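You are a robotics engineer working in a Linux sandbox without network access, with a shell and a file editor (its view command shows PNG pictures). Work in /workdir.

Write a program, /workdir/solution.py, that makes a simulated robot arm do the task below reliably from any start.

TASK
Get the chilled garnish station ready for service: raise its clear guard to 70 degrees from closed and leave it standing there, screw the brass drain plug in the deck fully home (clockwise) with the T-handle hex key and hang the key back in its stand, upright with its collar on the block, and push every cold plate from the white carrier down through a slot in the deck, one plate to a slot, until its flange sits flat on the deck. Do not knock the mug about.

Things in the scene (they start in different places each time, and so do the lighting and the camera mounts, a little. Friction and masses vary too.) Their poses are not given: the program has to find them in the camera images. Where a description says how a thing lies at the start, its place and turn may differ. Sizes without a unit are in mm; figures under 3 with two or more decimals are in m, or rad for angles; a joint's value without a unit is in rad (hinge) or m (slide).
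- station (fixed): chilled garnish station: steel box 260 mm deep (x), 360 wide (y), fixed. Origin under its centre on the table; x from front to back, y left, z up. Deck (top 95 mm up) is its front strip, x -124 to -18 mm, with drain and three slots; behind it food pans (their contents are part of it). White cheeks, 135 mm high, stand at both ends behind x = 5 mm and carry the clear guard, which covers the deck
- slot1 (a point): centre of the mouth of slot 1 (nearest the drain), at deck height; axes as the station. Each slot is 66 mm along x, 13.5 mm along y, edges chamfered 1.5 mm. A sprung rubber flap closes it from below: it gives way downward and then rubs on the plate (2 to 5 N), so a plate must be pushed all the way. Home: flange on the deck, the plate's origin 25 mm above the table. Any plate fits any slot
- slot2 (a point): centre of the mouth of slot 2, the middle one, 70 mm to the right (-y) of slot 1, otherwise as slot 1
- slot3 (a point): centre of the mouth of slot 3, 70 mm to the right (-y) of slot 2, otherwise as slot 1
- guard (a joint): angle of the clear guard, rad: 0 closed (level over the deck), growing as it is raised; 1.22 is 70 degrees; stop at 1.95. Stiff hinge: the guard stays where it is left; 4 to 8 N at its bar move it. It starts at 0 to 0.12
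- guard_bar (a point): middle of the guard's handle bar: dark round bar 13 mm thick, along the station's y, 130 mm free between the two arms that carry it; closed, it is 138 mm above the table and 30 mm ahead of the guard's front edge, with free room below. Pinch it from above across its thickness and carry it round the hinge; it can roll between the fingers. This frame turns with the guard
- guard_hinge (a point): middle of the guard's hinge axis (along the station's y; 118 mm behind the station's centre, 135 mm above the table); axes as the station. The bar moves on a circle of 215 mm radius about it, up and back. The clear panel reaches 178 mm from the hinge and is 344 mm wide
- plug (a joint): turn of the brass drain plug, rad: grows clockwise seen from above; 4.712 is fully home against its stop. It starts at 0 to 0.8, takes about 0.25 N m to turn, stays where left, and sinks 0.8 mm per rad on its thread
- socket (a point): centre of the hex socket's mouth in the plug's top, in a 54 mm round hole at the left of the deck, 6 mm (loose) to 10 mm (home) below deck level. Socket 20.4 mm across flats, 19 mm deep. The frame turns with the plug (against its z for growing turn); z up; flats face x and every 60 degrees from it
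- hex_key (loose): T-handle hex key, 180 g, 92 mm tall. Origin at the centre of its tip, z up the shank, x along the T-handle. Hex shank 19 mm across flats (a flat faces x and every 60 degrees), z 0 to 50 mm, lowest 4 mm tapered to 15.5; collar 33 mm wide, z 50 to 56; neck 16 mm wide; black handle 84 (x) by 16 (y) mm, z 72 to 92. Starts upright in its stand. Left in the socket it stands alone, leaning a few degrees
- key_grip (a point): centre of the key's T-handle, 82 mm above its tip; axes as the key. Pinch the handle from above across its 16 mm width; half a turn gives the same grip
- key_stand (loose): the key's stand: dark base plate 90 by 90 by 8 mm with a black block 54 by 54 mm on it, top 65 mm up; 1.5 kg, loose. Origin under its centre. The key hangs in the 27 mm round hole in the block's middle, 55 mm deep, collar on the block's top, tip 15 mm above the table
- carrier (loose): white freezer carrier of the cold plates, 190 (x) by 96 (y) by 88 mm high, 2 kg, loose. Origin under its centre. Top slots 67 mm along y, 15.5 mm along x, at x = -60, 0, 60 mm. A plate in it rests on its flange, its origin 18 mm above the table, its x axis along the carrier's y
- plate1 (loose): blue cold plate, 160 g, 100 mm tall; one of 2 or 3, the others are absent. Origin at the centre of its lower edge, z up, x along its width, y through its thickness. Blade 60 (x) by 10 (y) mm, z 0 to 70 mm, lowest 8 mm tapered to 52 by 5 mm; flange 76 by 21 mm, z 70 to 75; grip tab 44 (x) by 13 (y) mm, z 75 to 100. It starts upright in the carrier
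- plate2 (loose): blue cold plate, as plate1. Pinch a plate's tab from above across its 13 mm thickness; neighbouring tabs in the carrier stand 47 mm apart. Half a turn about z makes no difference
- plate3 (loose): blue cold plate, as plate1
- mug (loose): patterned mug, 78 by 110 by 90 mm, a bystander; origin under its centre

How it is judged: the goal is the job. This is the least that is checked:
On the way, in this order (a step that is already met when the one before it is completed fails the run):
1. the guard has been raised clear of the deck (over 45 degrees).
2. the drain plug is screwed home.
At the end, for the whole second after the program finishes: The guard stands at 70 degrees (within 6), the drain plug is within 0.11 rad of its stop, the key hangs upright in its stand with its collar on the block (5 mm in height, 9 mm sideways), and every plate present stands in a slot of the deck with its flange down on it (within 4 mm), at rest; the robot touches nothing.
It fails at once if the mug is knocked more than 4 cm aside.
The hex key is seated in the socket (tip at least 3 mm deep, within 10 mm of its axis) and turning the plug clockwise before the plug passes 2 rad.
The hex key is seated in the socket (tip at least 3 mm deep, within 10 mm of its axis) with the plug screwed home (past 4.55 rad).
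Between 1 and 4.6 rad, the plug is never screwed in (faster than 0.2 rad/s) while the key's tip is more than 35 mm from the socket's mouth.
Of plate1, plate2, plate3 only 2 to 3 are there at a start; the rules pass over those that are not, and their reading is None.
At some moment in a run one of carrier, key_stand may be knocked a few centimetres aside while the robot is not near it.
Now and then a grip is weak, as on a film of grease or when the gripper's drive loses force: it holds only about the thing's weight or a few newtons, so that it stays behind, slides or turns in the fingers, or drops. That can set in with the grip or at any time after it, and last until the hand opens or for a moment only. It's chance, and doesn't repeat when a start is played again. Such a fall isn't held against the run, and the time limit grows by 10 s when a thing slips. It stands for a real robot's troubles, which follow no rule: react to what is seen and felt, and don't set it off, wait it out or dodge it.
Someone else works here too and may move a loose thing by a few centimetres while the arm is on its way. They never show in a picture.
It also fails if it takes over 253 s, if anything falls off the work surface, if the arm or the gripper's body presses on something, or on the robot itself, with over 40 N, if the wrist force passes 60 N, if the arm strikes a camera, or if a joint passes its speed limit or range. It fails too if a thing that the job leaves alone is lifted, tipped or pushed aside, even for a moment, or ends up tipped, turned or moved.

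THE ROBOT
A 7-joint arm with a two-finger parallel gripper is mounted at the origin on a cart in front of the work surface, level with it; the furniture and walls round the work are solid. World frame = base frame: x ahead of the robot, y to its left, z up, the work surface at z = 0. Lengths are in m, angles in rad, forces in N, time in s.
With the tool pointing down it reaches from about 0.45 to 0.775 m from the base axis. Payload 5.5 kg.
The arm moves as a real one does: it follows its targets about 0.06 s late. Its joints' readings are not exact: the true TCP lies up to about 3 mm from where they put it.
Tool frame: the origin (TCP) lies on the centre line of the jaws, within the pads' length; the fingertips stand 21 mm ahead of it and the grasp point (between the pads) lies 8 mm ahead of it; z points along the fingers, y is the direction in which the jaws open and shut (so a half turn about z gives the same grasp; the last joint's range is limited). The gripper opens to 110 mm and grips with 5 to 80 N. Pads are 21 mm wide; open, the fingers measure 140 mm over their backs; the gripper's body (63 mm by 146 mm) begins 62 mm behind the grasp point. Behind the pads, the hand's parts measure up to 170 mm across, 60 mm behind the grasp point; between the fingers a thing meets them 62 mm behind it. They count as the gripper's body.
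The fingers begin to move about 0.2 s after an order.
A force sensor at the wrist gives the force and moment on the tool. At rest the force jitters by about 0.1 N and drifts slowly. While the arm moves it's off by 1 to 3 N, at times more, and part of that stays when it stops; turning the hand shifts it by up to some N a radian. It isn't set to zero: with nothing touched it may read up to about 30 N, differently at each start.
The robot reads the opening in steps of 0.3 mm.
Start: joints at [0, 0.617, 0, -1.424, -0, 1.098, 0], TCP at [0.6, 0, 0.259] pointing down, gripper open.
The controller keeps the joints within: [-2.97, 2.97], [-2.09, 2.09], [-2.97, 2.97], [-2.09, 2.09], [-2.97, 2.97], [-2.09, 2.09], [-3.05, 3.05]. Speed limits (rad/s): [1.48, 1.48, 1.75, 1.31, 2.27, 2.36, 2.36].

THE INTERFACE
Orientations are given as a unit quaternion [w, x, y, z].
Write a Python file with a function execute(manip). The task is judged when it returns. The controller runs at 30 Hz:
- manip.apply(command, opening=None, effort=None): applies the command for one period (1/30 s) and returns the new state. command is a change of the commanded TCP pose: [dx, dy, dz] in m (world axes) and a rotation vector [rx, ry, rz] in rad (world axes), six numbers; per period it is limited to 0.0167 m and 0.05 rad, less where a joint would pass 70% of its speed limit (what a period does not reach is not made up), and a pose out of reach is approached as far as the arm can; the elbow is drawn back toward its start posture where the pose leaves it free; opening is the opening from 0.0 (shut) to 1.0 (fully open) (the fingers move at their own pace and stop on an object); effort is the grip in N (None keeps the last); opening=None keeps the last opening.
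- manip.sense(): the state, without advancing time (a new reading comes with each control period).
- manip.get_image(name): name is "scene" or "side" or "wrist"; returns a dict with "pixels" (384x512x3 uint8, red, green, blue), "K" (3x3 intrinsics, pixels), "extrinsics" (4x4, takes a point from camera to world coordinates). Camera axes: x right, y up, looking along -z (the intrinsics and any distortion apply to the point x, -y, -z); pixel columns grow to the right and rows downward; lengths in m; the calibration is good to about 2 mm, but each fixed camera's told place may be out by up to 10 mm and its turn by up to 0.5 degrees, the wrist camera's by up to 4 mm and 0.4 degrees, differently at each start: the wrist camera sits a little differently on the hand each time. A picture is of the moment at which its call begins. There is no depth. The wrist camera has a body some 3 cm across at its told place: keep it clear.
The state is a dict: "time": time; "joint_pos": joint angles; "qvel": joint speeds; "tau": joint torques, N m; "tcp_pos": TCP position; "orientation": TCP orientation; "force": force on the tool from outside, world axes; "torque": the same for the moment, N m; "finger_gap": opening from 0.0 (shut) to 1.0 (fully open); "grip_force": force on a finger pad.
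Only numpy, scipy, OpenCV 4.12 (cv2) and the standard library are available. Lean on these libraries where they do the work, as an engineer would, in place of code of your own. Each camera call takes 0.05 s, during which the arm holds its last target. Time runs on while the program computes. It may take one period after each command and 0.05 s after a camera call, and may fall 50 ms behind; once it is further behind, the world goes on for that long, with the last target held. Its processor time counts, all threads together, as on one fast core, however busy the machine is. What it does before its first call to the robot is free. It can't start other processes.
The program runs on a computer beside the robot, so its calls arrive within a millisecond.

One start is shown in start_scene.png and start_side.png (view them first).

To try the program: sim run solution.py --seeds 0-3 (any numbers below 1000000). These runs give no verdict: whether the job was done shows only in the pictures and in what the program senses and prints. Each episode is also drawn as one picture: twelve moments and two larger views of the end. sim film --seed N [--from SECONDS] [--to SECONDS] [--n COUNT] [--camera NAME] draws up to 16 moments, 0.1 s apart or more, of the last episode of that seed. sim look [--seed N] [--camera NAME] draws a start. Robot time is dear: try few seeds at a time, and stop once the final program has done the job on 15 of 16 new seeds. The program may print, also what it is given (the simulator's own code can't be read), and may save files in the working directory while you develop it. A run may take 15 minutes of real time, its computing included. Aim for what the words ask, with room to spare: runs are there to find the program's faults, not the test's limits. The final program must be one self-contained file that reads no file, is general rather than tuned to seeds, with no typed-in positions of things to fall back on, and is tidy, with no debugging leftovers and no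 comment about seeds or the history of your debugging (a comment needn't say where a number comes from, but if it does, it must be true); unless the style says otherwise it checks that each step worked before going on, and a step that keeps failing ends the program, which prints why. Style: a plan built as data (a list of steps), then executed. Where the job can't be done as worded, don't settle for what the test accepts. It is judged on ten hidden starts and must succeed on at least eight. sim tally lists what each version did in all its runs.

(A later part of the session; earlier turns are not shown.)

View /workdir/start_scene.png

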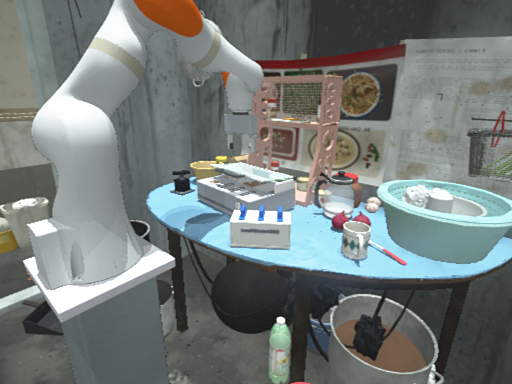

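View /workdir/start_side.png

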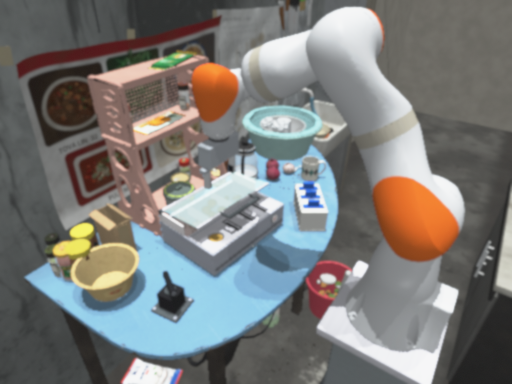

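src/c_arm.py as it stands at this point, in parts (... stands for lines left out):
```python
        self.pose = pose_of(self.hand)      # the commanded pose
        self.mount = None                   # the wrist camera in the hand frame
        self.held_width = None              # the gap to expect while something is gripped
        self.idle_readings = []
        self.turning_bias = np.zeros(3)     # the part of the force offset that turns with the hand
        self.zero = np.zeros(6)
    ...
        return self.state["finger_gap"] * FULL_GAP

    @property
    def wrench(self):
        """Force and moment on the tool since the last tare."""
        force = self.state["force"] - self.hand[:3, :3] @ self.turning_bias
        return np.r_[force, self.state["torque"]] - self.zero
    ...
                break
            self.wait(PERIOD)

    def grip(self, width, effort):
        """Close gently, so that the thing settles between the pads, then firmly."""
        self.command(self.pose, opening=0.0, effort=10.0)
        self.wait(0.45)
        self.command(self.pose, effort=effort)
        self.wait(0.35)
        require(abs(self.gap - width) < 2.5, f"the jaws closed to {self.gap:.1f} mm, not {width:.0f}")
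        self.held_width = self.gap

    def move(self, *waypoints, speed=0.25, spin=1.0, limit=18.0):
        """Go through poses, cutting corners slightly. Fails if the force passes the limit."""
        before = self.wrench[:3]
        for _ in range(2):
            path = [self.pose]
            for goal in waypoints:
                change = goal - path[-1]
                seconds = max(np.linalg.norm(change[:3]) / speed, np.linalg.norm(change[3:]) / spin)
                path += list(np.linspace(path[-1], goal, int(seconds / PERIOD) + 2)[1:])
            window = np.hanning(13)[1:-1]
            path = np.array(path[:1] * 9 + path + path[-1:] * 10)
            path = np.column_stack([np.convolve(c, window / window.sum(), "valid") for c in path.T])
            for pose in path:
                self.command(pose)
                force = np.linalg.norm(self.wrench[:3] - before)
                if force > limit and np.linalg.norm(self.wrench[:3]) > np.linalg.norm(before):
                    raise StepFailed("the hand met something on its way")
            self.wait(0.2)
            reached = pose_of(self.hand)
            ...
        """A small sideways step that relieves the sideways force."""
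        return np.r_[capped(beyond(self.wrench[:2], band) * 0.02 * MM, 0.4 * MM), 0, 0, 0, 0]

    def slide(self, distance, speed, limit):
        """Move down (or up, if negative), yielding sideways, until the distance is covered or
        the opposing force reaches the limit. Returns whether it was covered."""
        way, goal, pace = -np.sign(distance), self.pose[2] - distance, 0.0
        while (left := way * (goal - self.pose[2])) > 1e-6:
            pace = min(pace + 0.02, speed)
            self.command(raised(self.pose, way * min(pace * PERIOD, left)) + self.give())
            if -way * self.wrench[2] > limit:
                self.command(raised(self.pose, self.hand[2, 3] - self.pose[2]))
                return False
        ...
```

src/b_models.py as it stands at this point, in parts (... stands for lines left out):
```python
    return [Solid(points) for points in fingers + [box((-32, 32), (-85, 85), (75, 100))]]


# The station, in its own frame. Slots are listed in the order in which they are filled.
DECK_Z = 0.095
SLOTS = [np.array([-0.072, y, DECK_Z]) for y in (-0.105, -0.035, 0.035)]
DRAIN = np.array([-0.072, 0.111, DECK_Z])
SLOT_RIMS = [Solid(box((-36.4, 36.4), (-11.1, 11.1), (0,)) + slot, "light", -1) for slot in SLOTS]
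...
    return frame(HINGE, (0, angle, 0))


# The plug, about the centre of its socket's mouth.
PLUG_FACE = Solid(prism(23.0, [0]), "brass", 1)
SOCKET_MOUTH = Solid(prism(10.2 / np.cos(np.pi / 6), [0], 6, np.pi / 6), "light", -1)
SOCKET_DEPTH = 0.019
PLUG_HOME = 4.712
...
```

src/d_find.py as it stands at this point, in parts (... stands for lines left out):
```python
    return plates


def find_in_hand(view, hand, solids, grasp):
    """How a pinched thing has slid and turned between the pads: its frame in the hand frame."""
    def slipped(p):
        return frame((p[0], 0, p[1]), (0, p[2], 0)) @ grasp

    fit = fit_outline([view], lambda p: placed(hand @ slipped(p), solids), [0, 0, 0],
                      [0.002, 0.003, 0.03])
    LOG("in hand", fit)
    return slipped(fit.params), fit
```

```bash
cd /workdir; cat > ed.py <<'E'
def sub(f,*pairs):
    s=open(f).read()
    for a,b in pairs:
        assert a in s,(f,a); s=s.replace(a,b)
    open(f,'w').write(s)
def cut(f,a,b,new):
    s=open(f).read();i=s.index(a);j=s.index(b,i) if b else len(s);open(f,'w').write(s[:i]+new+s[j:])
E
python3 - <<'E'
from ed import *
f='src/c_arm.py'
cut(f,'    def grip(','    def move(','''    def grip(self, width, effort):
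        """Close gently, so that the thing settles between the pads, then firmly. If the pads do
        not feel the force that was asked for, open a little and take hold again."""
        self.effort = effort
        for _ in range(4):
            self.command(self.pose, opening=0.0, effort=10.0)
            self.wait(0.4)
            self.command(self.pose, effort=effort)
            self.wait(0.35)
            require(abs(self.gap - width) < 3, f"the jaws closed to {self.gap:.1f} mm, not {width:.0f}")
            if self.firm:
                self.held_width = self.gap
                return
            print(f"          the grip is weak ({self.state['grip_force']:.0f} N): taking hold again")
            self.open(width + 10)
        raise StepFailed("the grip stays weak")

''')
sub(f,('''    @property
    def wrench''','''    @property
    def firm(self):
        return self.state["grip_force"] > 0.8 * self.effort

    @property
    def wrench'''),
("        self.idle_readings = []","        self.effort = 0.0\n        self.idle_readings = []"),
("            for pose in path:\n","            for k, pose in enumerate(path):\n"),
('''                    raise StepFailed("the hand met''','''                    for earlier in path[max(k - 12, 0):max(k - 2, 1)][::-1]:
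                        self.command(earlier)
                    raise StepFailed("the hand met'''),
("limit=18.0","limit=15.0"),
("def slide(self, distance, speed, limit):","def slide(self, distance, speed, limit, firmly=False):"),
('''the opposing force reaches the limit. Returns whether it was covered."""''','''the opposing force reaches the limit or, if `firmly`, the grip weakens. Returns whether
        it was covered."""'''),
("if -way * self.wrench[2] > limit:","if -way * self.wrench[2] > limit or (firmly and not self.firm):"),
)
sub('src/b_models.py',('''

# The station, in its own''','''

# Room taken by the fingers, the gripper's body, the camera, the flange and the wrist, as boxes
# with rounded edges: centre, half sizes, radius.
HAND_BULK = [(np.array(centre) * MM, np.array(half) * MM, radius * MM) for centre, half, radius in (
    ((0, 0, 25), (11, 29, 38), 0), ((0, 0, 100), (32, 73, 38), 0), ((72, 0, 122), (0, 0, 0), 20),
    ((0, 0, 175), (0, 0, 10), 52), ((0, 0, 271), (0, 0, 0), 85))]

# The station, in its own'''),
('''

# The plug, about''','''

# Points along the raised guard's side edges and the cheeks' top edges.
STATION_EDGES = np.vstack([edge for y in (-1, 1) for edge in (
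    moved(guard_frame(GUARD_GOAL), box(np.linspace(-178, 0, 15), (172 * y,), (0,))),
    box(np.linspace(5, 130, 10), (180 * y,), (135,)))])

# The plug, about'''))
cut('src/d_find.py','def find_in_hand',None,'''def find_in_hand(view, hand, solids, grasp):
    """Where a pinched thing is in the hand frame, in case it has slid or turned in the pads."""
    def slipped(p):
        return frame((p[0], 0, p[1]), (0, p[2], 0)) @ grasp

    def model(p):
        return placed(hand @ slipped(p), solids)

    fit = fit_outline([view], model, [0, 0, 0], [0.002, 0.003, 0.03])
    LOG("in hand", fit)
    if fit.support < 0.75:
        trials = itertools.product(np.arange(-6, 7, 3) * MM, np.arange(-18, 4, 3) * MM, np.arange(-0.4, 0.41, 0.1))
        starts = sorted(trials, key=lambda p: -edge_score(view, model(p), 2.0))[:4]
        fit = max((fit_outline([view], model, p, [0.003, 0.003, 0.08]) for p in starts),
                  key=lambda f: f.support)
        LOG("in hand again", fit)
    shift = np.linalg.norm((slipped(fit.params) - grasp)[:3, 3])
    return slipped(fit.params) if fit.support >= 0.75 and shift > 0.003 else grasp
''')
E
cat > src/e_job.py <<'E'


# ---------------------------------------------------------------- the job

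SURVEY_Z = 0.38         # above the raised guard
CARRY_Z = 0.235         # a carried thing clears the cheeks and the plates on the deck
LANE_X = -0.08          # along this line of the station the hand clears the raised guard
FLANK_Y = 0.275         # and likewise along this line on either side of it
READY_GAP = 28.0        # takes the bar, the key or a plate, and fits between their neighbours


class Job:
    """What is known about the scene, and the actions that the plan is made of."""

    def __init__(self, manip):
        self.arm = Arm(manip)
        self.ahead = self.arm.pose[:2].copy()
        self.attempt = 0
        self.station = None
        self.guard = 0.06
        self.plug, self.socket = 0.4, None
        self.plug_seen, self.stop_felt = True, False
        self.stand = None
        self.key_in_socket = False
        self.carrier = None     # a pose over the carrier, with the jaws along it
        self.plate_count = 0
        self.grasp = None       # the held thing's frame in the hand frame

    # ------------------------------------------------------------ getting about

    def over(self, x, y, z, yaw=0.0):
        """A level hand pose given in the station's frame."""
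        return level(np.r_[moved(self.station, (x, y, 0))[:2], z], yaw_of(self.station) + yaw)

    def local(self, point):
        return moved(np.linalg.inv(self.station), point[:3])

    def flank(self, x, y):
        """A y near the given one, beside the station, at which the hand clears the guard."""
        return np.sign(y) * max(abs(y), FLANK_Y) if x > LANE_X + 0.02 else y

    def clearance(self, pose):
        """Least distance from the hand to the guard and the cheeks as it rises from a pose."""
        edges = moved(self.station, STATION_EDGES)
        points = np.vstack([moved(np.linalg.inv(pose_matrix(raised(pose, dz))), edges)
                            for dz in (0.0, 0.04, 0.08, 0.12)])
        outside = [(np.abs(points - centre) - half, radius) for centre, half, radius in HAND_BULK]
        return min((np.linalg.norm(np.maximum(d, 0), axis=1) + np.minimum(d.max(1), 0)).min() - radius
                   for d, radius in outside)

    def hand_for(self, thing, grasp, twins=2):
        """The hand pose for a thing's frame and its place in the hand. Of the equivalent turns
        about the thing's z axis, one with room round the hand and little twist of the wrist."""
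        def cost(pose):
            twist = abs(pose[3] - np.arctan2(pose[1], pose[0]))
            return twist + 100 * (twist > 2.8) - 500 * min(self.clearance(pose), 0.02)

        return min((pose_of(thing @ upright(0, 0, 2 * np.pi * k / twins) @ np.linalg.inv(grasp))
                    for k in range(twins)), key=cost)

    def travel(self, goal, height=CARRY_Z):
        """Rise, go round the front of the guard and come down to a pose."""
        start = self.arm.pose
        ends = [self.local(start)[:2], self.local(goal)[:2]]
        same_side = min(ends[0][1], ends[1][1]) > 0.19 or max(ends[0][1], ends[1][1]) < -0.19
        legs = []
        for x, y in ends:
            leg = [(x, y)]
            if abs(y) > 0.19:
                leg.append((x, self.flank(x, y)))
                if not same_side:
                    leg.append((LANE_X, leg[-1][1] if x > LANE_X else np.sign(y) * 0.17))
            elif x > LANE_X + 0.03:
                leg.append((LANE_X, y))
            legs.append(leg)
        spots = [self.over(x, y, 0)[:2] for x, y in legs[0] + legs[1][::-1]]
        lengths = np.linalg.norm(np.diff(spots, axis=0), axis=1)
        turning = lengths.copy()        # the hand does not turn while it is close beside the guard
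        turning[[0, -1]] *= [len(leg) < 2 or abs(leg[0][1]) <= 0.19 for leg in legs]
        along = np.r_[0, np.cumsum(turning + 1e-6)]
        way = [start + (goal - start) * share for share in along / along[-1]]
        for k, (pose, spot) in enumerate(zip(way, spots)):
            pose[:3] = *spot, max(height, start[2] if k < len(legs[0]) else goal[2])
        self.arm.move(*way, goal)

    # ------------------------------------------------------------ taking and placing

    def pinch(self, locate, thing, grip, width, effort):
        """Come down on a standing thing, looking again until it keeps still, and pinch it."""
        arm, grasp = self.arm, np.linalg.inv(grip)
        for _ in range(4):
            pose = self.hand_for(thing, grasp)
            LOG("pinch", self.local(pose), self.clearance(pose))
            self.travel(raised(pose, 0.036), 0.18)
            before, thing = thing, locate(arm.look(), thing)
            require(thing is not None, "it is no longer where it was seen")
            if np.linalg.norm((thing @ grip - before @ grip)[:2, 3]) < 0.008:
                break
        if abs(wrap(yaw_of(thing) - pose[3])) > np.pi / 2:
            thing = thing @ upright(0, 0, np.pi)
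        closer = pose_of(thing @ grip)
        closer[3] = pose[3] + wrap(closer[3] - pose[3])
        arm.move(raised(closer, 0.029))
        require(arm.slide(0.029, 0.018, 6.0) or arm.pose[2] < closer[2] + 0.003, "a finger landed on it")
        arm.grip(width, effort)
        self.grasp = grasp

    def draw_out(self, distance):
        """Lift the held thing out of its holder; if it sticks or the grip fails, put it back."""
        arm, bottom = self.arm, self.arm.pose[2]
        if not arm.slide(-distance, 0.07, 20.0, firmly=True):
            why = "it does not come out" if arm.firm else "the grip has weakened"
            arm.slide(arm.pose[2] - bottom, 0.04, 5.0)
            arm.open(READY_GAP)
            raise StepFailed(why)

    def check_grasp(self, solids):
        """Look at the held thing and allow for any slip; returns the picture."""
        view = self.arm.look()
        self.grasp = find_in_hand(view, self.arm.hand, solids, self.grasp)

    def insert(self, target, depth, push, twist=0.0):
        """Lower the held thing by `depth` into an opening, to the hand pose `target`, until it is
        felt to stop. If it lands beside the opening, probe round about."""
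        arm = self.arm
        along, across = upright(0, 0, target[3])[:2, :2].T
        for a, b in ((0, 0), (3.5, 0), (-3.5, 0), (0, 3.5), (0, -3.5), (8, 0), (-8, 0)):
            start = raised(target, depth + 0.005)
            start[:2] += (a * along + b * across) * MM
            if a or b:
                arm.slide(arm.pose[2] - start[2], 0.04, 20.0)
            arm.move(raised(start, max(arm.pose[2] - start[2], 0) / 2), start, speed=0.15)
            arm.tare()
            entered = arm.slide(0.013, 0.011, push)
            if twist and not entered:
                entered = self.work_in(twist, start[2] - 0.013)
            LOG("insert", (a, b), entered, arm.hand[2, 3] - target[2] - depth, arm.wrench, arm.pose - start)
            if entered:
                if arm.slide(arm.pose[2] - target[2] - 0.005, 0.04, push):
                    arm.slide(0.02, 0.007, push)
                LOG("inserted", arm.wrench, arm.pose - target, arm.gap, arm.state["grip_force"])
                require(arm.pose[2] < target[2] + 0.005, "it stopped before it was right in")
                return
        raise StepFailed("the opening was not found")

    def work_in(self, twist, bottom):
        """Turn to and fro under light pressure; returns whether the hand sank to a height."""
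        arm, middle = self.arm, self.arm.pose[3]
        for phase in np.linspace(0, 2 * np.pi, 60):
            load = arm.wrench[2]
            pose = raised(arm.pose, (-0.2 if load < 2 else min((load - 6) * 0.008, 0.2)) * MM) + arm.give()
            pose[3] = middle + twist * np.sin(phase)
            arm.command(pose)
            if arm.hand[2, 3] < bottom:
                return True
        return False

    def let_go(self):
        """Open the jaws and rise to where the thing can be seen."""
        self.arm.open(self.arm.gap + READY_GAP - KEY_WIDTH)
        self.arm.move(raised(self.arm.pose, 0.02), raised(self.arm.pose, 0.07), speed=0.15)

    # ------------------------------------------------------------ looking round

    def calibrate(self):
        if self.attempt:
            self.arm.move(self.arm.pose + (-0.02, 0.04, 0.02, 0, 0, 0))
        self.arm.calibrate_camera()

    def survey_station(self):
        self.arm.open(READY_GAP, wait=False)
        aside = 0.05 * self.attempt * (-1) ** self.attempt
        self.arm.move(level((self.ahead[0] - 0.1, self.ahead[1] + aside, SURVEY_Z), 0.0))
        self.station = find_station(self.arm.look())

    def survey_sides(self):
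        """Find the stand and the carrier on either side of the station."""
        for side in (1, -1):
            self.arm.move(self.over((0.0, 0.06, -0.06)[self.attempt % 3], 0.32 * side, SURVEY_Z))
            view = self.arm.look()
            if not self.stored_plates(view):
                stand = find_stand(view)
                self.stand = self.stand if stand is None else stand
        require(self.stand is not None, "the key's stand is not to be seen")
        require(self.carrier is not None, "the plates are not to be seen")

    # ------------------------------------------------------------ the guard

    def sight_guard(self):
        """Measure the guard's angle; returns the pose that has the bar between the jaws."""
        arm, views = self.arm, []
        x, _, z = moved(guard_frame(self.guard), BAR)
        above = self.over(x, 0, z + 0.075, np.pi / 2)
        above[3] = nearest_yaw(above, above[3], np.pi)
        rise = raised(arm.pose, max(above[2] - arm.pose[2], 0.0))
        if self.guard < 0.6:    # from straight above, a low bar's height is hard to tell
            arm.move(rise, self.over(x + 0.035, 0, z + 0.12))
            views.append(arm.look())
            arm.move(above)
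        else:
            arm.move(rise, above)
        views.append(arm.look())
        angles = np.arange(max(0.0, self.guard - 0.35), self.guard + 0.2, 0.01)
        self.guard, bar = find_guard(views, self.station, angles)
        return level(bar, above[3])

    def raise_guard(self):
        """Carry the bar round the hinge, yielding along the radius, unless it stands right."""
        arm = self.arm
        pose = raised(self.sight_guard(), -0.004)
        if abs(self.guard - GUARD_GOAL) < 0.04:
            return
        try:
            arm.move(raised(pose, 0.03))
            require(arm.slide(0.03, 0.02, 6.0), "a finger landed on the guard")
            arm.grip(BAR_WIDTH, 30.0)
            offset = pose[:3] - moved(self.station @ guard_frame(self.guard), BAR)
            begun, backward = self.guard, self.station[:3, 0]
            shares = np.linspace(0, 1, 30 + int(100 * abs(GUARD_GOAL - begun)))
            for share in shares ** 2 * (3 - 2 * shares):
                goal = GUARD_GOAL - offset @ backward / (abs(BAR[0]) * np.sin(GUARD_GOAL))
                self.guard = begun + (goal - begun) * share
                guard = self.station @ guard_frame(self.guard)
                radial = guard[:3, 0]
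                offset += capped(radial * beyond(arm.wrench[:3] @ radial, 3.0) * 0.03 * MM, 0.5 * MM)
                arm.command(level(moved(guard, BAR) + offset, pose[3]))
                require(np.linalg.norm(arm.wrench[:3]) < 30, "the guard resists")
                require(arm.firm, "the grip has weakened")
            arm.wait(0.2)
        finally:
            arm.open(READY_GAP)
        self.sight_guard()
        require(abs(self.guard - GUARD_GOAL) < 0.04,
                f"the guard stands at {np.degrees(self.guard):.0f} degrees")

    # ------------------------------------------------------------ the plug and the key

    def sight_deck(self):
        """Refine the station's pose and measure the plug, now that the deck lies open."""
        arm = self.arm
        self.travel(self.over(LANE_X - 0.01, 0.02 * self.attempt, CARRY_Z))
        views = [arm.look()]
        station, fit = fit_upright(views, STATION, flat(self.station), z_spread=1e-5)
        LOG("deck", fit)
        require(fit.support > 0.5, "the deck is not to be seen")
        self.station = station
        arm.move(self.over(DRAIN[0], DRAIN[1] - 0.06, 0.17, np.pi / 2))
        views.append(arm.look())
        self.plug, self.socket = find_socket(views, self.station, self.plug)

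    def sight_stand(self, held=()):
        """Look at the stand from above; it may have been moved since it was last seen."""
        for height, radius in ((CARRY_Z, 0.076), (0.32, 0.14)):
            x, y, _ = self.local(self.stand[:3, 3])
            self.travel(self.over(x - 0.04, self.flank(x, y), height))
            view = self.arm.look(held)
            stand = find_stand(view, self.stand[:3, 3], radius)
            if stand is not None:
                self.stand = stand
                return view
        raise StepFailed("the key's stand is not to be seen")

    def key_in_stand(self, view, _=None):
        stand = find_stand(view, self.stand[:3, 3])
        if stand is None:
            return None
        self.stand = stand
        return find_standing_key(view, np.r_[stand[:2, 3], KEY_HUNG_Z], placed(stand, STAND))

    def key_in_plug(self, view, _=None):
        return find_standing_key(view, self.socket - (0, 0, SOCKET_DEPTH), loose=True)

    def fetch_key(self):
        """Have the key in the hand and clear of its holder, taking it from wherever it is."""
        arm = self.arm
        if arm.held_width is None:
            arm.open(READY_GAP)
            key = None
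            if self.key_in_socket:
                self.travel(self.over(DRAIN[0] - 0.02, DRAIN[1], 0.25))
                locate, key = self.key_in_plug, self.key_in_plug(arm.look())
            if key is None:
                self.key_in_socket = False
                locate, key = self.key_in_stand, self.key_in_stand(self.sight_stand())
            require(key is not None, "the key is not to be seen")
            self.pinch(locate, key, KEY_GRIP, KEY_WIDTH, 50.0)
            self.draw_out(0.022 if self.key_in_socket else 0.05)
        elif self.key_in_socket:
            self.draw_out(0.02)

    def sight_socket(self):
        """With the key in the hand, measure how far the plug is turned."""
        self.travel(self.over(DRAIN[0] - 0.02, DRAIN[1] - 0.05, 0.215), 0.2)
        self.plug, _ = find_socket([self.arm.look(placed(self.grasp, KEY))], self.station, self.plug)
        self.socket[2] = DECK_Z - 0.006 - PLUG_PITCH * self.plug
        self.plug_seen = True

    def screw_plug(self):
        arm = self.arm
        self.fetch_key()
        if not self.plug_seen:
            self.sight_socket()
        if self.stop_felt and abs(self.plug - PLUG_HOME) < 0.08:
            return
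        wrist = max((self.plug - PLUG_HOME) / 2, SIXTH / 2 + 0.05 - WRIST_RANGE)
        aligned = nearest_yaw(self.socket, yaw_of(self.station) - self.plug, SIXTH, wrist)

        def seat():
            pose = pose_of(upright(*self.socket[:2], aligned, self.socket[2] - SOCKET_DEPTH)
                           @ np.linalg.inv(self.grasp))
            pose[3] = aligned
            return pose

        self.travel(raised(seat(), 0.06))
        self.key_in_socket = True
        self.check_grasp([KEY_END_CAP] + KEY)
        self.insert(seat(), SOCKET_DEPTH, 8.0, twist=0.25)
        if not arm.firm or abs(arm.pose[4]) > 0.1:
            self.let_go()
            raise StepFailed("the key has to be gripped afresh")
        arm.slide(-0.0015, 0.02, 20.0)
        self.turn_key(aligned)
        self.fetch_key()
        self.sight_socket()
        require(abs(self.plug - PLUG_HOME) < 0.08, f"the plug stands at {self.plug:.2f} rad")

    def turn_key(self, aligned):
        """Turn the seated key clockwise, following the thread, until the plug's stop is felt as
        a step in the moment. The key would jump its socket if it were forced much further."""
        arm, begun, tip = self.arm, self.plug, self.grasp[:3, 3]
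        self.plug_seen = self.stop_felt = False

        def turn(step):
            pose = arm.pose - (0, 0, PLUG_PITCH * step, step, 0, 0)
            pose[:2] += (moved(pose_matrix(arm.pose), tip) - moved(pose_matrix(pose), tip))[:2]
            arm.command(pose + arm.give())
            key_turn = begun + aligned - arm.pose[3]
            self.plug = min(np.clip(self.plug, key_turn - KEY_PLAY, key_turn + KEY_PLAY), PLUG_HOME)
            return key_turn - KEY_PLAY

        try:
            while self.plug > PLUG_HOME - 0.5:      # a run-up, to tell the stop from the drag
                turn(-0.5 * PERIOD)
            dragging, rate, history = self.plug + 0.1, 0.0, []
            while not self.stop_felt:
                require(arm.state["joint_pos"][6] < WRIST_RANGE, "the wrist has no turn left")
                require(np.linalg.norm(arm.wrench[:3]) < 30, "the key binds")
                require(arm.firm, "the grip has weakened")
                rate = min(rate + 0.06, 0.8 if self.plug < PLUG_HOME - 0.25 else 0.25)
                turned = turn(rate * PERIOD)
                require(turned < PLUG_HOME + 0.2, "the plug's stop was not felt")
                if turned > dragging:
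                    history.append((turned, arm.wrench[5]))
                    earlier = np.median([moment for at, moment in history if at > turned - 0.2])
                    self.stop_felt = arm.wrench[5] > earlier + 0.13
            LOG("stop", turned, arm.wrench, arm.gap, arm.state["joint_pos"])
        finally:
            for _ in range(15):
                turn(-(KEY_PLAY + 0.04) / 15)

    def hang_key(self):
        arm = self.arm
        self.key_in_socket = self.key_in_socket and arm.held_width is None
        self.fetch_key()
        self.sight_stand(placed(self.grasp, KEY))
        self.key_in_socket = False
        depth = STAND_TOP - KEY_HUNG_Z
        for _ in range(4):
            hung = upright(*self.stand[:2, 3], yaw_of(self.station), KEY_HUNG_Z)
            pose = self.hand_for(hung, self.grasp, twins=4)
            LOG("hang", self.local(pose), self.clearance(pose))
            self.travel(raised(pose, depth + 0.025), CARRY_Z)
            view, before = arm.look(placed(self.grasp, KEY)), self.stand
            self.stand = find_stand(view, before[:3, 3])
            if self.stand is None:
                self.stand = before
                raise StepFailed("the key's stand is not to be seen")
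            if np.linalg.norm((self.stand - before)[:2, 3]) < 0.005:
                break
        self.check_grasp([KEY_END_CAP] + KEY)
        self.insert(pose_of(upright(*self.stand[:2, 3], pose[3], KEY_HUNG_Z) @ np.linalg.inv(self.grasp)),
                    depth, 8.0)
        self.let_go()
        require(self.key_in_stand(arm.look()) is not None, "the key does not hang in its stand")

    # ------------------------------------------------------------ the plates

    def stored_plates(self, view):
        """The plates that stand in the carrier, which tell where the carrier now is."""
        plates = [p for p in find_standing_plates(view, PLATE_STORED_Z)
                  if abs(self.local(p[:3, 3])[1]) > 0.19]
        if plates:
            self.carrier = level(np.mean([p[:3, 3] for p in plates], axis=0), yaw_of(plates[0]))
        return plates

    def nearest_stored_plate(self, view, plate):
        return min(self.stored_plates(view), key=lambda p: np.linalg.norm((p - plate)[:2, 3]), default=None)

    def sight_carrier(self):
        x, y, _ = self.local(self.carrier)
        pose = self.over(x, self.flank(x, y), 0.27)
        pose[3] = nearest_yaw(pose, self.carrier[3], np.pi)
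        self.travel(pose)
        return self.stored_plates(self.arm.look())

    def load_plate(self, number):
        """Fill the slot of this number, unless every plate is already loaded."""
        arm = self.arm
        if arm.held_width is None:
            arm.open(READY_GAP)
            plates = self.sight_carrier()
            self.plate_count = max(self.plate_count, number + len(plates), 2)
            if number == self.plate_count:
                return
            require(plates, "a plate is missing")
            grasp = np.linalg.inv(PLATE_GRIP)
            plate = max(plates, key=lambda p: self.clearance(self.hand_for(p, grasp)))
            self.pinch(self.nearest_stored_plate, plate, PLATE_GRIP, PLATE_WIDTH, 45.0)
            self.draw_out(0.065)
        slot = self.station @ frame((*SLOTS[number][:2], PLATE_HOME_Z))
        self.travel(raised(self.hand_for(slot, self.grasp), 0.115))
        self.check_grasp(PLATE)
        self.insert(self.hand_for(slot, self.grasp), DECK_Z - PLATE_HOME_Z, 14.0)
        self.let_go()
        plate, fit = fit_upright([arm.look()], PLATE, flat(slot), PLATE_HOME_Z, 0.006)
        LOG("loaded", fit, self.local(plate[:3, 3]))
        require(fit.support > 0.6 and plate[2, 3] < PLATE_HOME_Z + 0.005, "the plate is not home")


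Step = namedtuple("Step", "name action arguments tries", defaults=((), 4))

PLAN = [
    Step("calibrate the wrist camera", Job.calibrate),
    Step("find the station", Job.survey_station),
    Step("find the stand and the carrier", Job.survey_sides),
    Step("raise the guard", Job.raise_guard),
    Step("measure the deck and the plug", Job.sight_deck),
    Step("screw the plug home", Job.screw_plug, tries=5),
    Step("hang the key", Job.hang_key),
    *[Step(f"load plate {n + 1}", Job.load_plate, (n,)) for n in range(len(SLOTS))],
]


def execute(manip):
    job = Job(manip)
    for step in PLAN:
        for job.attempt in range(step.tries):
            try:
                step.action(job, *step.arguments)
                print(f"{job.arm.state['time']:6.1f} s  done: {step.name}")
                break
            except StepFailed as why:
                print(f"{job.arm.state['time']:6.1f} s  failed to {step.name}: {why}")
        else:
            print(f"Giving up: could not {step.name} in {step.tries} tries.")
            return
E
sh mk.sh; cp run.py run_a.py; (time sim run run_a.py --seeds 5-12) > log_a.txt 2>&1; grep -vE "^ +(plate|stand|key|station|deck|guard) |done:" log_a.txt
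```

```text
seed 5: ran (111.53 s, 1.48 s of it while the program computed)
  peaks (forces smoothed over 0.04 s; joint_speed as a share of its limit): {'wrist_N': 26.02, 'joint_speed': 0.56}; upsets: ['key_stand knocked at 52.2 s']
  printed:
    data/r_22044_26290
           socket 0.1630 Fit([0.4616 0.0734 0.1624] 1.00 [1. 1.]) 1.0918 1.6547
           pinch [-0.1114  0.3147  0.0968] 0.1061
           in hand Fit([ 0.0005 -0.0015 -0.0039] 0.97 [1.   0.94 0.   1.  ])
           insert (0, 0) True -0.0077 [ 0.6522 -0.2665 -0.02   -0.0424 -0.1659  0.0016] [ 0.     0.    -0.013  0.     0.     0.   ]
           inserted [-0.827  -0.9022 16.963  -0.1681  0.2599  0.0057] [ 0.      0.     -0.0011  0.      0.      0.    ] 15.8310 50.0001
           stop 4.7817 [ 2.0877  2.0094 -1.7507  0.858  -0.7781  1.175 ] 15.8310 [ 0.5717  0.58   -0.522  -1.9184  0.4125  0.7498  1.7085]
           socket 4.7127 Fit([0.4615 0.073  4.7128] 0.96 [1.   0.95]) 0.5773 0.7835
           hang [-0.0925  0.2791  0.097 ] 0.0745
           in hand Fit([0.0006 0.0001 0.0209] 0.93 [1.   0.92 0.   0.78])
           insert (0, 0) True -0.0077 [-0.0581 -0.2828 -0.1231 -0.0128  0.0047 -0.0032] [ 0.     0.    -0.013  0.     0.     0.   ]
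           inserted [-4.1062 -2.1521 19.2879 -0.4457  0.7884 -0.0135] [ 0.      0.     -0.0009  0.      0.      0.    ] 15.8310 50.0000
           pinch [-0.0158 -0.4092  0.1069] 0.1581
           in hand Fit([ 0.0003  0.0013 -0.007 ] 0.96 [0.   0.96])
           insert (0, 0) True -0.0077 [-0.8001 -0.2278  2.8413 -0.0605  0.1025  0.0013] [ 0.    -0.    -0.013  0.     0.     0.   ]
           inserted [-5.5333 -0.7328 24.4579 -0.1006  1.1235  0.0051] [ 0.     -0.     -0.0006  0.      0.      0.    ] 12.7759 45.0064
           loaded Fit([ 0.4476 -0.1433 -0.0668  0.0268] 0.99 [0.   0.99]) [-0.0715 -0.106   0.0268]
           pinch [-0.0017 -0.351   0.1069] 0.1005
           in hand Fit([ 0.0004  0.0014 -0.0065] 0.94 [0.   0.94])
           insert (0, 0) True -0.0076 [-0.6088 -0.4168  3.0331 -0.1051  0.1106  0.0044] [ 0.    -0.    -0.013  0.     0.     0.   ]
           inserted [-4.9103 -1.8301 21.9352 -0.2964  0.9873 -0.0067] [ 0.     -0.0001 -0.0005  0.      0.      0.    ] 12.7759 45.0037
           loaded Fit([ 0.4523 -0.0738 -0.068   0.0267] 1.00 [0. 1.]) [-0.0716 -0.0363  0.0267]
           pinch [ 0.0128 -0.2936  0.1057] 0.0482
           in hand Fit([ 0.0004  0.0016 -0.0061] 0.96 [0.   0.96])
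           insert (0, 0) True -0.0077 [-0.1628 -0.4657  3.5465 -0.121   0.1043  0.0057] [ 0.    -0.    -0.013  0.     0.     0.   ]
           inserted [-7.2476 -2.0426 30.0242 -0.4144  1.4352 -0.0071] [ 0.     -0.     -0.0006  0.      0.      0.    ] 12.7759 45.0030
           loaded Fit([ 0.4568 -0.0044 -0.0673  0.0272] 0.96 [0.   0.96]) [-0.0717  0.0332  0.0272]
seed 6: ran (130.02 s, 1.74 s of it while the program computed)
  peaks (forces smoothed over 0.04 s; joint_speed as a share of its limit): {'wrist_N': 44.77, 'joint_speed': 0.68}; upsets: ['carrier knocked at 18.4 s']
  printed:
    data/r_24099_53463
           socket 0.3215 Fit([0.4616 0.0668 0.3218] 1.00 [1. 1.]) 1.1926 1.7285
           pinch [ 0.0311 -0.2543  0.097 ] 0.0235
              the grip is weak (31 N): taking hold again
           in hand Fit([-0.     -0.0003  0.0015] 0.96 [0.92 0.97 0.   1.  ])
           insert (0, 0) True -0.0077 [ 0.318  -0.2993 -0.1741 -0.0045 -0.0045 -0.0083] [ 0.     0.    -0.013  0.     0.     0.   ]
           inserted [-1.961  -0.7066 18.9675 -0.115   0.6546 -0.0019] [ 0.      0.     -0.0016  0.      0.      0.    ] 15.8310 50.0002
           stop 4.8219 [ 1.8087 -0.4144 -0.4035 -0.3188 -0.4765  0.4891] 15.8310 [ 0.5548  0.5788 -0.5188 -1.9206  0.4102  0.7476  2.6063]
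           socket 4.7216 Fit([0.4614 0.0669 4.7219] 0.91 [1.   0.86]) 0.6367 0.8819
           hang [ 0.0309 -0.2541  0.097 ] 0.0234
           in hand Fit([0.0005 0.0009 0.0001] 0.76 [0.6 1.  0.  0.3])
           insert (0, 0) True -0.0077 [ 0.0787  0.0149 -0.3693  0.0002 -0.0053  0.    ] [ 0.     0.    -0.013  0.     0.     0.   ]
           inserted [-1.9098  0.8905 10.5654  0.2168  0.4492 -0.0004] [ 0.      0.     -0.0012  0.      0.      0.    ] 15.8310 50.0000
           pinch [0.0733 0.4299 0.1071] 0.1803
           in hand Fit([0.0005 0.0008 0.0011] 0.93 [0.43 1.  ])
           insert (0, 0) True -0.0076 [-0.3522 -0.3837  3.1313 -0.0978  0.1066 -0.0039] [ 0.     0.    -0.013  0.     0.     0.   ]
           inserted [-5.0358 -0.8065 22.341  -0.0534  1.0041 -0.007 ] [ 0.     -0.     -0.0001  0.      0.      0.    ] 12.7759 45.0030
           loaded Fit([ 0.4852 -0.149   0.1091  0.0261] 0.99 [0.   0.99]) [-0.0719 -0.1063  0.0261]
           pinch [0.0303 0.3877 0.1078] 0.1391
           in hand Fit([0.0003 0.0007 0.0022] 0.93 [0.43 1.  ])
           insert (0, 0) True -0.0076 [ 0.0608 -0.1491  3.4924 -0.1129  0.1092 -0.0013] [ 0.     0.    -0.013 -0.     0.     0.   ]
           inserted [-5.316  -1.6646 24.0424 -0.2063  1.0932 -0.0043] [ 0.     -0.0001 -0.0001 -0.      0.      0.    ] 12.7759 45.0043
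           loaded Fit([ 0.4776 -0.0796  0.1099  0.0261] 0.98 [0.   0.98]) [-0.0719 -0.0365  0.0261]
           pinch [-0.0138  0.346   0.1071] 0.1034
     113.8 s  failed to load plate 3: the grip has weakened
           pinch [-0.0135  0.3459  0.1077] 0.1033
           in hand Fit([ 0.0003  0.0005 -0.0016] 0.95 [0.57 1.  ])
           insert (0, 0) True -0.0076 [-0.0446 -0.2153  3.7082 -0.1357  0.1017 -0.0008] [ 0.     0.    -0.013  0.     0.     0.   ]
           inserted [-4.3193 -2.5245 22.1191 -0.3968  0.9348 -0.0022] [ 0. -0.  0.  0.  0.  0.] 12.7759 44.9991
           loaded Fit([ 0.4701 -0.0104  0.1086  0.0262] 0.99 [0.   0.99]) [-0.0719  0.0331  0.0262]
seed 7: ran (120.7 s, 1.42 s of it while the program computed)
  peaks (forces smoothed over 0.04 s; joint_speed as a share of its limit): {'wrist_N': 24.62, 'joint_speed': 0.68}; upsets: ['carrier knocked at 28.1 s']
  printed:
    data/r_17052_5162
           socket 0.1614 Fit([0.4462 0.1831 0.1611] 1.00 [1. 1.]) 1.1126 1.5850
           pinch [ 0.1174 -0.3995  0.0968] 0.1593
           in hand Fit([0.0004 0.0004 0.0036] 0.99 [1.   0.97 0.   1.  ])
           insert (0, 0) True -0.0077 [ 0.0245  0.2649 -1.0054  0.0085 -0.0042  0.0002] [ 0.     0.    -0.013  0.     0.     0.   ]
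           inserted [-1.6458 -0.9642 16.5202 -0.2678  0.4879  0.0007] [ 0.      0.     -0.0007  0.      0.      0.    ] 15.8310 49.9993
           stop 4.8051 [ 1.9804  1.2499  0.4653  0.3229 -0.4485  0.6822] 15.8310 [ 0.7508  0.5917 -0.4624 -1.8732  0.3689  0.7612  2.0205]
           socket 4.6919 Fit([0.4456 0.1828 4.6925] 0.87 [1.  0.8]) 0.4712 0.6924
           hang [ 0.1171 -0.3994  0.097 ] 0.1483
           in hand Fit([ 0.0001 -0.0008  0.0076] 0.81 [1.   0.67 0.   0.89])
           insert (0, 0) True -0.0077 [-0.0728 -0.0935 -0.4312  0.002   0.0014  0.0006] [ 0.    -0.    -0.013  0.     0.     0.   ]
           inserted [-1.5437  0.691  10.7594  0.2323  0.2861  0.0005] [ 0.     -0.     -0.0004  0.      0.      0.    ] 15.8310 49.9992
           pinch [-0.1092  0.2614  0.1073] 0.0972
           in hand Fit([ 0.0003  0.0016 -0.0173] 0.96 [0.   0.98])
           insert (0, 0) True -0.0076 [-0.4763  0.3133  2.7655 -0.0949  0.0837  0.0071] [ 0.     0.    -0.013  0.     0.     0.   ]
           inserted [-5.8738 -2.3122 29.9334 -0.4225  1.3675 -0.0024] [ 0.     -0.     -0.0001  0.      0.      0.    ] 12.7759 44.9982
           loaded Fit([ 0.4275 -0.0332 -0.0827  0.0269] 0.98 [0.   0.98]) [-0.072  -0.1057  0.0269]
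           pinch [-0.0549  0.2882  0.1072] 0.0933
           in hand Fit([ 0.0002  0.0014 -0.0155] 0.94 [0.   0.96])
           insert (0, 0) True -0.0076 [-0.2133 -0.5727  2.8528 -0.1385  0.0885  0.002 ] [-0.     0.    -0.013  0.     0.     0.   ]
           inserted [-4.0475 -3.1796 24.3971 -0.6025  1.0967 -0.0036] [-0. -0.  0.  0.  0.  0.] 12.7759 44.9964
           loaded Fit([ 0.4333  0.0361 -0.0805  0.0272] 0.99 [0.   0.99]) [-0.072  -0.0362  0.0272]
           pinch [-0.0008  0.3146  0.1063] 0.0862
           in hand Fit([ 0.0004  0.0016 -0.0141] 0.90 [0.   0.92])
           insert (0, 0) True -0.0076 [-0.4819 -0.8782  2.8612 -0.1612  0.091  -0.    ] [ 0.    -0.    -0.013  0.     0.     0.   ]
           inserted [-4.8769 -3.4263 27.0233 -0.6356  1.2813 -0.0043] [ 0.     -0.     -0.0002  0.      0.      0.    ] 12.7759 45.0008
           loaded Fit([ 0.4391  0.1055 -0.0796  0.0272] 0.98 [0.   0.98]) [-0.0719  0.0334  0.0272]
seed 8: ran (101.29 s, 1.32 s of it while the program computed)
  peaks (forces smoothed over 0.04 s; joint_speed as a share of its limit): {'wrist_N': 19.84, 'joint_speed': 0.7}; upsets: ['key_stand knocked at 14.5 s']
  printed:
    data/r_1002_5404
           socket 0.2977 Fit([0.4872 0.0494 0.297 ] 1.00 [1. 1.]) 1.2102 1.7442
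           pinch [0.0821 0.3179 0.0968] 0.0737
           in hand Fit([0.0002 0.0001 0.0038] 0.93 [0.88 0.94 0.   1.  ])
           insert (0, 0) True -0.0077 [ 0.141  -0.0816 -0.7349 -0.0054  0.0058  0.0048] [ 0.     0.    -0.013  0.     0.     0.   ]
           inserted [-2.1388 -0.6285 17.7481 -0.1091  0.6578 -0.002 ] [ 0.      0.     -0.0014  0.      0.      0.    ] 15.8310 50.0008
           stop 4.7830 [ 1.804  -0.0248 -2.4027 -0.0726 -0.0649  0.3306] 15.8310 [ 0.4488  0.6025 -0.4491 -1.8516  0.3617  0.7685  2.5975]
           socket 4.7261 Fit([0.4869 0.049  4.7257] 0.81 [0.85 0.79]) 0.4202 0.6063
           hang [0.0819 0.3148 0.097 ] 0.0663
           in hand Fit([0.0001 0.0004 0.0132] 0.84 [1.   0.69 0.   1.  ])
           insert (0, 0) True -0.0077 [-0.1742  0.2876 -0.2581  0.0059  0.0021 -0.0009] [ 0.     0.    -0.013  0.     0.     0.   ]
           inserted [-2.2091 -1.057  10.7428 -0.2166  0.4909 -0.0037] [ 0.     0.    -0.001  0.     0.     0.   ] 15.8310 50.0000
           pinch [-0.1247 -0.3232  0.1066] 0.1375
           in hand Fit([0.0003 0.0002 0.0048] 0.89 [0.33 0.96])
           insert (0, 0) True -0.0077 [-0.1951 -0.1599  3.1619 -0.068   0.0972  0.0009] [ 0.    -0.    -0.013 -0.     0.     0.   ]
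           inserted [-5.5892 -0.7866 22.5282 -0.0229  1.067  -0.0028] [ 0.     -0.     -0.0005 -0.      0.      0.    ] 12.7759 45.0091
           loaded Fit([ 0.5057 -0.1673  0.0846  0.0264] 0.98 [0.   0.98]) [-0.0718 -0.106   0.0264]
           pinch [-0.0643 -0.3326  0.1055] 0.1296
           in hand Fit([ 0.0001 -0.0001  0.0047] 0.91 [0.33 0.98])
           insert (0, 0) True -0.0076 [-0.8588 -0.1413  3.2236 -0.09    0.1042  0.0005] [ 0.     0.    -0.013  0.     0.     0.   ]
           inserted [-5.9961 -1.3365 22.4568 -0.2116  1.0618 -0.0071] [ 0.     -0.     -0.0004  0.      0.      0.    ] 12.7759 45.0069
           loaded Fit([ 0.4997 -0.0978  0.084   0.0261] 1.00 [0. 1.]) [-0.0719 -0.0363  0.0261]
seed 9: ran (116.22 s, 1.51 s of it while the program computed)
  peaks (forces smoothed over 0.04 s; joint_speed as a share of its limit): {'wrist_N': 19.66, 'joint_speed': 0.7}; upsets: ['key_stand knocked at 41.5 s']
  printed:
    data/r_6098_59447
       6.8 s  failed to find the stand and the carrier: the key's stand is not to be seen
           socket 0.0496 Fit([0.4904 0.1381 0.0499] 1.00 [1. 1.]) 0.9357 1.4737
           pinch [-0.0064  0.2624  0.0972] 0.0251
           in hand Fit([ 0.     -0.0003 -0.0007] 0.93 [0.92 0.91 0.   1.  ])
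           insert (0, 0) True -0.0077 [-0.1899 -0.02   -0.2233  0.0017  0.0019 -0.0042] [ 0.     0.    -0.013 -0.     0.     0.   ]
           inserted [-1.9335 -0.7488 15.9658 -0.2043  0.5628  0.0006] [ 0.      0.     -0.0011 -0.      0.      0.    ] 15.8310 50.0001
           stop 4.7849 [ 1.8676 -0.8575 -1.3093  0.0658 -0.7459  0.3594] 15.8310 [ 0.5748  0.626  -0.3967 -1.7912  0.3245  0.7888  2.8113]
           socket 4.7120 Fit([0.4908 0.1373 4.7123] 1.00 [1. 1.]) 0.4881 0.7252
           hang [-0.0543  0.3096  0.097 ] 0.0672
           in hand Fit([0.0001 0.0015 0.0298] 1.00 [1. 1. 0. 1.])
           insert (0, 0) True -0.0077 [ 0.144  -0.1779 -0.2657  0.0002 -0.0038  0.0044] [ 0.     0.    -0.013 -0.     0.     0.   ]
           inserted [-1.7166 -0.9405 11.9807 -0.2948  0.3691 -0.0059] [ 0.     0.    -0.001 -0.     0.     0.   ] 15.8310 49.9996
           pinch [-0.0774 -0.3748  0.1068] 0.1373
           in hand Fit([-0.0002  0.0015 -0.018 ] 1.00 [1. 1.])
           insert (0, 0) True -0.0076 [-0.3404 -0.15    2.6166 -0.0861  0.0954  0.    ] [ 0.     0.    -0.013  0.     0.     0.   ]
           inserted [-4.116  -1.5933 20.5178 -0.2823  0.9085 -0.0064] [ 0.     -0.     -0.0004  0.      0.      0.    ] 12.7759 45.0045
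           loaded Fit([ 0.5089 -0.0789  0.0817  0.0258] 1.00 [0. 1.]) [-0.0717 -0.1061  0.0258]
           pinch [-0.0853 -0.3152  0.1071] 0.0970
           in hand Fit([-0.0002  0.0015 -0.0163] 1.00 [1. 1.])
           insert (0, 0) True -0.0076 [ 0.0053 -0.1872  3.2864 -0.1206  0.0948  0.0019] [ 0.     0.    -0.013  0.     0.     0.   ]
           inserted [-3.9513 -2.2913 22.0425 -0.4083  0.969  -0.0122] [ 0.      0.     -0.0003  0.      0.      0.    ] 12.7759 45.0037
           loaded Fit([ 0.503  -0.0095  0.0812  0.0256] 1.00 [0. 1.]) [-0.0719 -0.0364  0.0256]
           pinch [-0.0962 -0.2558  0.106 ] 0.0863
           in hand Fit([-0.0001  0.0016 -0.0173] 0.96 [1.   0.96])
           insert (0, 0) True -0.0076 [-0.4059 -0.0566  3.2035 -0.1357  0.0937 -0.0003] [-0.     0.    -0.013  0.     0.     0.   ]
           inserted [-3.6669 -2.9152 20.2526 -0.5696  0.8444 -0.0107] [-0.     -0.     -0.0004  0.      0.      0.    ] 12.7759 45.0018
           loaded Fit([0.4974 0.0599 0.0822 0.0256] 1.00 [0. 1.]) [-0.0718  0.0333  0.0256]
seed 10: ran (116.83 s, 1.62 s of it while the program computed)
  peaks (forces smoothed over 0.04 s; joint_speed as a share of its limit): {'wrist_N': 16.51, 'joint_speed': 0.65}; upsets: ['carrier knocked at 15.1 s']
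  printed:
    data/r_32061_16515
           socket 0.1202 Fit([0.5458 0.0543 0.1193] 1.00 [1. 1.]) 0.4400 0.7582
           pinch [-0.1342 -0.3662  0.0967] 0.1595
           in hand Fit([-0.0001 -0.0007  0.0034] 0.99 [1.   0.97 0.   1.  ])
           insert (0, 0) True -0.0077 [ 0.2552  0.0392 -0.2249 -0.0047  0.0053  0.0072] [-0.     0.    -0.013  0.     0.     0.   ]
           inserted [-1.6012 -0.4265 15.3415 -0.1     0.5523 -0.0012] [-0.      0.     -0.0009  0.      0.      0.    ] 15.8310 50.0000
           stop 4.8422 [ 1.8301 -1.4009  1.0882 -0.5104 -1.2018  2.0391] 15.8310 [ 0.3497  0.6853 -0.3486 -1.666   0.2938  0.842   1.8715]
           socket 4.7152 Fit([0.5459 0.0542 4.7151] 0.85 [1.   0.78]) 0.2356 0.3832
           hang [-0.1342 -0.3658  0.097 ] 0.1574
           in hand Fit([0.0001 0.0004 0.0109] 0.73 [1.   0.56 0.   0.62])
           in hand again Fit([0.     0.0012 0.0313] 0.74 [1.   0.59 0.   0.57])
           insert (0, 0) True -0.0077 [ 0.3659  0.2138 -0.3337 -0.0049  0.     -0.0072] [ 0.    -0.    -0.013 -0.     0.     0.   ]
           inserted [-2.0651  1.6651 12.9147  0.4481  0.3643  0.019 ] [ 0.     -0.     -0.0007 -0.      0.      0.    ] 15.8310 50.0003
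           pinch [-0.2087  0.3546  0.1069] 0.1997
              the grip is weak (4 N): taking hold again
           in hand Fit([ 0.0004  0.001  -0.007 ] 0.88 [0.  0.9])
           insert (0, 0) True -0.0076 [-0.3529 -0.393   2.9306 -0.0806  0.1495 -0.0063] [ 0.     0.    -0.013 -0.     0.     0.   ]
           inserted [-4.3633 -0.8863 16.1642 -0.1645  0.8245 -0.0129] [ 0. -0.  0. -0.  0.  0.] 12.7759 45.0035
           loaded Fit([ 0.5231 -0.1618 -0.1095  0.0265] 0.99 [0.   0.99]) [-0.0717 -0.1063  0.0265]
           pinch [-0.1865  0.2985  0.1071] 0.1527
           in hand Fit([ 0.0001  0.0007 -0.0083] 0.90 [0.   0.92])
           insert (0, 0) True -0.0076 [-0.4634 -0.6726  3.8288 -0.0983  0.1538  0.0011] [ 0.     0.    -0.013  0.     0.     0.   ]
           inserted [-5.6424 -1.7966 19.5529 -0.249   1.0312 -0.0153] [ 0.     -0.0001  0.0003  0.      0.      0.    ] 12.7759 45.0034
           loaded Fit([ 0.5303 -0.0925 -0.109   0.0263] 0.99 [0.   0.99]) [-0.072  -0.0367  0.0263]
           pinch [-0.1645  0.2423  0.1069] 0.1180
           in hand Fit([ 0.0005  0.0012 -0.0043] 0.94 [0.   0.96])
           insert (0, 0) True -0.0076 [-0.3576 -0.3487  3.7334 -0.1033  0.1123 -0.0018] [ 0.     0.    -0.013  0.     0.     0.   ]
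           inserted [-3.8281 -2.6164 18.6322 -0.4094  0.7566 -0.0175] [ 0.     -0.0001 -0.0034  0.      0.      0.    ] 12.7759 42.1409
           loaded Fit([ 0.5378 -0.0233 -0.1082  0.0267] 1.00 [0. 1.]) [-0.0719  0.0329  0.0267]
seed 11: ran (111.61 s, 1.49 s of it while the program computed)
  peaks (forces smoothed over 0.04 s; joint_speed as a share of its limit): {'wrist_N': 20.87, 'joint_speed': 0.58}; upsets: ['key_stand knocked at 21.6 s']
  printed:
    data/r_9146_55828
           socket 0.1061 Fit([0.5049 0.068  0.1052] 1.00 [1. 1.]) 1.0842 1.6249
           pinch [-0.0943  0.3087  0.0969] 0.0960
           in hand Fit([ 0.0001 -0.0009  0.0017] 0.99 [1.   0.97 0.   1.  ])
           insert (0, 0) True -0.0077 [ 0.3042 -0.075   0.155   0.0042 -0.0003 -0.0057] [ 0.     0.    -0.013  0.     0.     0.   ]
           inserted [-1.1853 -0.4211 12.8592 -0.0964  0.3799  0.001 ] [ 0.     0.    -0.001  0.     0.     0.   ] 15.8310 49.9999
           stop 4.7881 [ 0.8287  2.2194 -1.1464  0.3979 -0.2687  0.4131] 15.8310 [ 0.4271  0.6238 -0.3865 -1.7911  0.316   0.7879  1.8599]
           socket 4.7227 Fit([0.5043 0.0672 4.7224] 0.90 [0.96 0.87]) 0.5921 0.8081
           hang [-0.0967  0.3075  0.097 ] 0.0917
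           in hand Fit([-0.0001 -0.001   0.0123] 0.81 [1.   0.68 0.   0.78])
           insert (0, 0) True -0.0077 [ 0.0026 -0.0863 -0.4802  0.0028  0.0055  0.0038] [ 0.     0.    -0.013  0.     0.     0.   ]
           inserted [-2.1272 -0.8777 15.2993 -0.286   0.4686 -0.0029] [ 0.      0.     -0.0009  0.      0.      0.    ] 15.8310 49.9999
           pinch [-0.1077 -0.3627  0.1076] 0.1407
           in hand Fit([-0.      0.0001 -0.0193] 0.93 [0.57 0.98])
           insert (0, 0) True -0.0076 [-0.2887 -0.2295  2.6018 -0.0723  0.1111 -0.0018] [ 0.     0.    -0.013  0.     0.     0.   ]
           inserted [-5.4457 -0.6287 23.3235 -0.147   1.0474  0.0053] [-0.     -0.      0.0001  0.      0.      0.    ] 12.7759 45.0037
           loaded Fit([ 0.4733 -0.1473 -0.1394  0.0266] 0.96 [0.   0.96]) [-0.0719 -0.1056  0.0266]
           pinch [-0.0536 -0.3352  0.1077] 0.1010
              the grip is weak (11 N): taking hold again
           in hand Fit([ 0.0003  0.0002 -0.0009] 0.91 [0.57 0.96])
           insert (0, 0) True -0.0076 [-0.395  -0.3625  2.5072 -0.0979  0.1138  0.0048] [ 0.     0.    -0.013  0.     0.     0.   ]
           inserted [-6.1093 -1.4618 24.0384 -0.2447  1.1135 -0.0026] [ 0.     -0.      0.0001  0.      0.      0.    ] 12.7759 45.0012
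           loaded Fit([ 0.4833 -0.0784 -0.1402  0.0264] 0.98 [0.   0.98]) [-0.0719 -0.036   0.0264]
           pinch [ 0.0002 -0.3098  0.1069] 0.0774
           in hand Fit([ 0.0002  0.0004 -0.0045] 0.84 [0.25 0.94])
           insert (0, 0) True -0.0076 [-0.5431 -0.3681  3.1829 -0.1195  0.1202  0.002 ] [ 0.     0.    -0.013  0.     0.     0.   ]
           inserted [-5.448  -2.4346 22.0751 -0.4721  1.0501  0.0062] [ 0.     -0.      0.0001  0.      0.      0.    ] 12.7759 45.0011
           loaded Fit([ 0.4933 -0.0095 -0.1403  0.0264] 0.99 [0.   0.99]) [-0.0719  0.0337  0.0264]
seed 12: ran (115.67 s, 1.48 s of it while the program computed)
  peaks (forces smoothed over 0.04 s; joint_speed as a share of its limit): {'wrist_N': 21.42, 'joint_speed': 0.68}; upsets: ['carrier knocked at 14.1 s']
  printed:
    data/r_24072_11985
           socket 0.6125 Fit([0.5162 0.0654 0.6127] 1.00 [1. 1.]) 0.9251 1.4805
           pinch [ 0.0545 -0.2519  0.097 ] 0.0185
           in hand Fit([ 0.0002 -0.0007  0.0025] 0.97 [0.96 0.97 0.   1.  ])
           insert (0, 0) True -0.0077 [-0.2178 -0.0574 -0.0366 -0.0033  0.0068 -0.0046] [ 0.     0.    -0.013  0.     0.     0.   ]
           inserted [-1.7721 -0.8258 17.0557 -0.1778  0.596  -0.0052] [ 0.     0.    -0.002  0.     0.     0.   ] 15.8310 49.9979
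           stop 4.7795 [ 2.4273  1.6528 -1.0039  0.3253 -0.9071 -1.2206] 15.8310 [ 0.4003  0.6405 -0.366  -1.7565  0.3028  0.7999  1.8124]
           socket 4.7048 Fit([0.5162 0.0655 4.7052] 0.93 [1.   0.89]) 0.4533 0.7139
           hang [ 0.0544 -0.2518  0.097 ] 0.0184
           in hand Fit([0.0002 0.0001 0.0201] 0.92 [1.   0.92 0.   0.67])
           insert (0, 0) True -0.0077 [-0.0317  0.0698 -0.1191 -0.0032  0.0106 -0.005 ] [ 0.     0.    -0.013  0.     0.     0.   ]
           inserted [-1.6648  0.9304 10.276   0.1719  0.4142 -0.0084] [ 0.      0.     -0.0014  0.      0.      0.    ] 15.8310 49.9979
           pinch [-0.071   0.3789  0.1078] 0.1398
           in hand Fit([ 0.0002  0.0006 -0.001 ] 0.96 [0. 1.])
           insert (0, 0) True -0.0076 [-0.524  -0.0296  3.2021 -0.0842  0.1338 -0.0016] [ 0.     0.    -0.013  0.     0.     0.   ]
           inserted [-4.6657 -1.3524 18.284  -0.1578  0.8419 -0.0036] [ 0. -0.  0.  0.  0.  0.] 12.7759 45.0030
           loaded Fit([ 0.4949 -0.1506 -0.0992  0.0259] 1.00 [0. 1.]) [-0.072  -0.1063  0.0259]
           pinch [-0.0626  0.3184  0.1073] 0.0826
           in hand Fit([ 0.0002  0.0006 -0.0009] 0.96 [0. 1.])
           insert (0, 0) True -0.0076 [-0.7739 -0.4681  3.6444 -0.1188  0.1434 -0.0028] [ 0.     0.    -0.013  0.     0.     0.   ]
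           inserted [-6.1263 -1.4384 23.6546 -0.2322  1.1028 -0.0077] [-0.     -0.     -0.0001  0.      0.      0.    ] 12.7759 45.0041
           loaded Fit([ 0.5018 -0.0812 -0.1     0.026 ] 0.99 [0.   0.99]) [-0.072  -0.0366  0.026 ]
           pinch [-0.054   0.2589  0.1071] 0.0396
           in hand Fit([0.0002 0.0004 0.0004] 1.00 [1. 1.])
           insert (0, 0) True -0.0076 [-0.6853 -0.5612  3.76   -0.1531  0.1557  0.0016] [ 0.    -0.    -0.013  0.     0.     0.   ]
           inserted [-5.5257 -2.4476 20.6512 -0.4444  0.9935 -0.0089] [ 0.     -0.0001  0.      0.      0.      0.    ] 12.7759 45.0010
           loaded Fit([ 0.5087 -0.0119 -0.1007  0.0259] 1.00 [0. 1.]) [-0.072  0.033  0.026]
seed 5 drawn, picture: /workdir/pics/film_20_5.png
seed 6 drawn, picture: /workdir/pics/film_20_6.png
seed 7 drawn, picture: /workdir/pics/film_20_7.png
seed 8 drawn, picture: /workdir/pics/film_20_8.png
seed 9 drawn, picture: /workdir/pics/film_20_9.png
seed 10 drawn, picture: /workdir/pics/film_20_10.png
seed 11 drawn, picture: /workdir/pics/film_20_11.png
seed 12 drawn, picture: /workdir/pics/film_20_12.png
8 run

real	9m47.937s
user	0m0.098s
sys	0m0.030s
```

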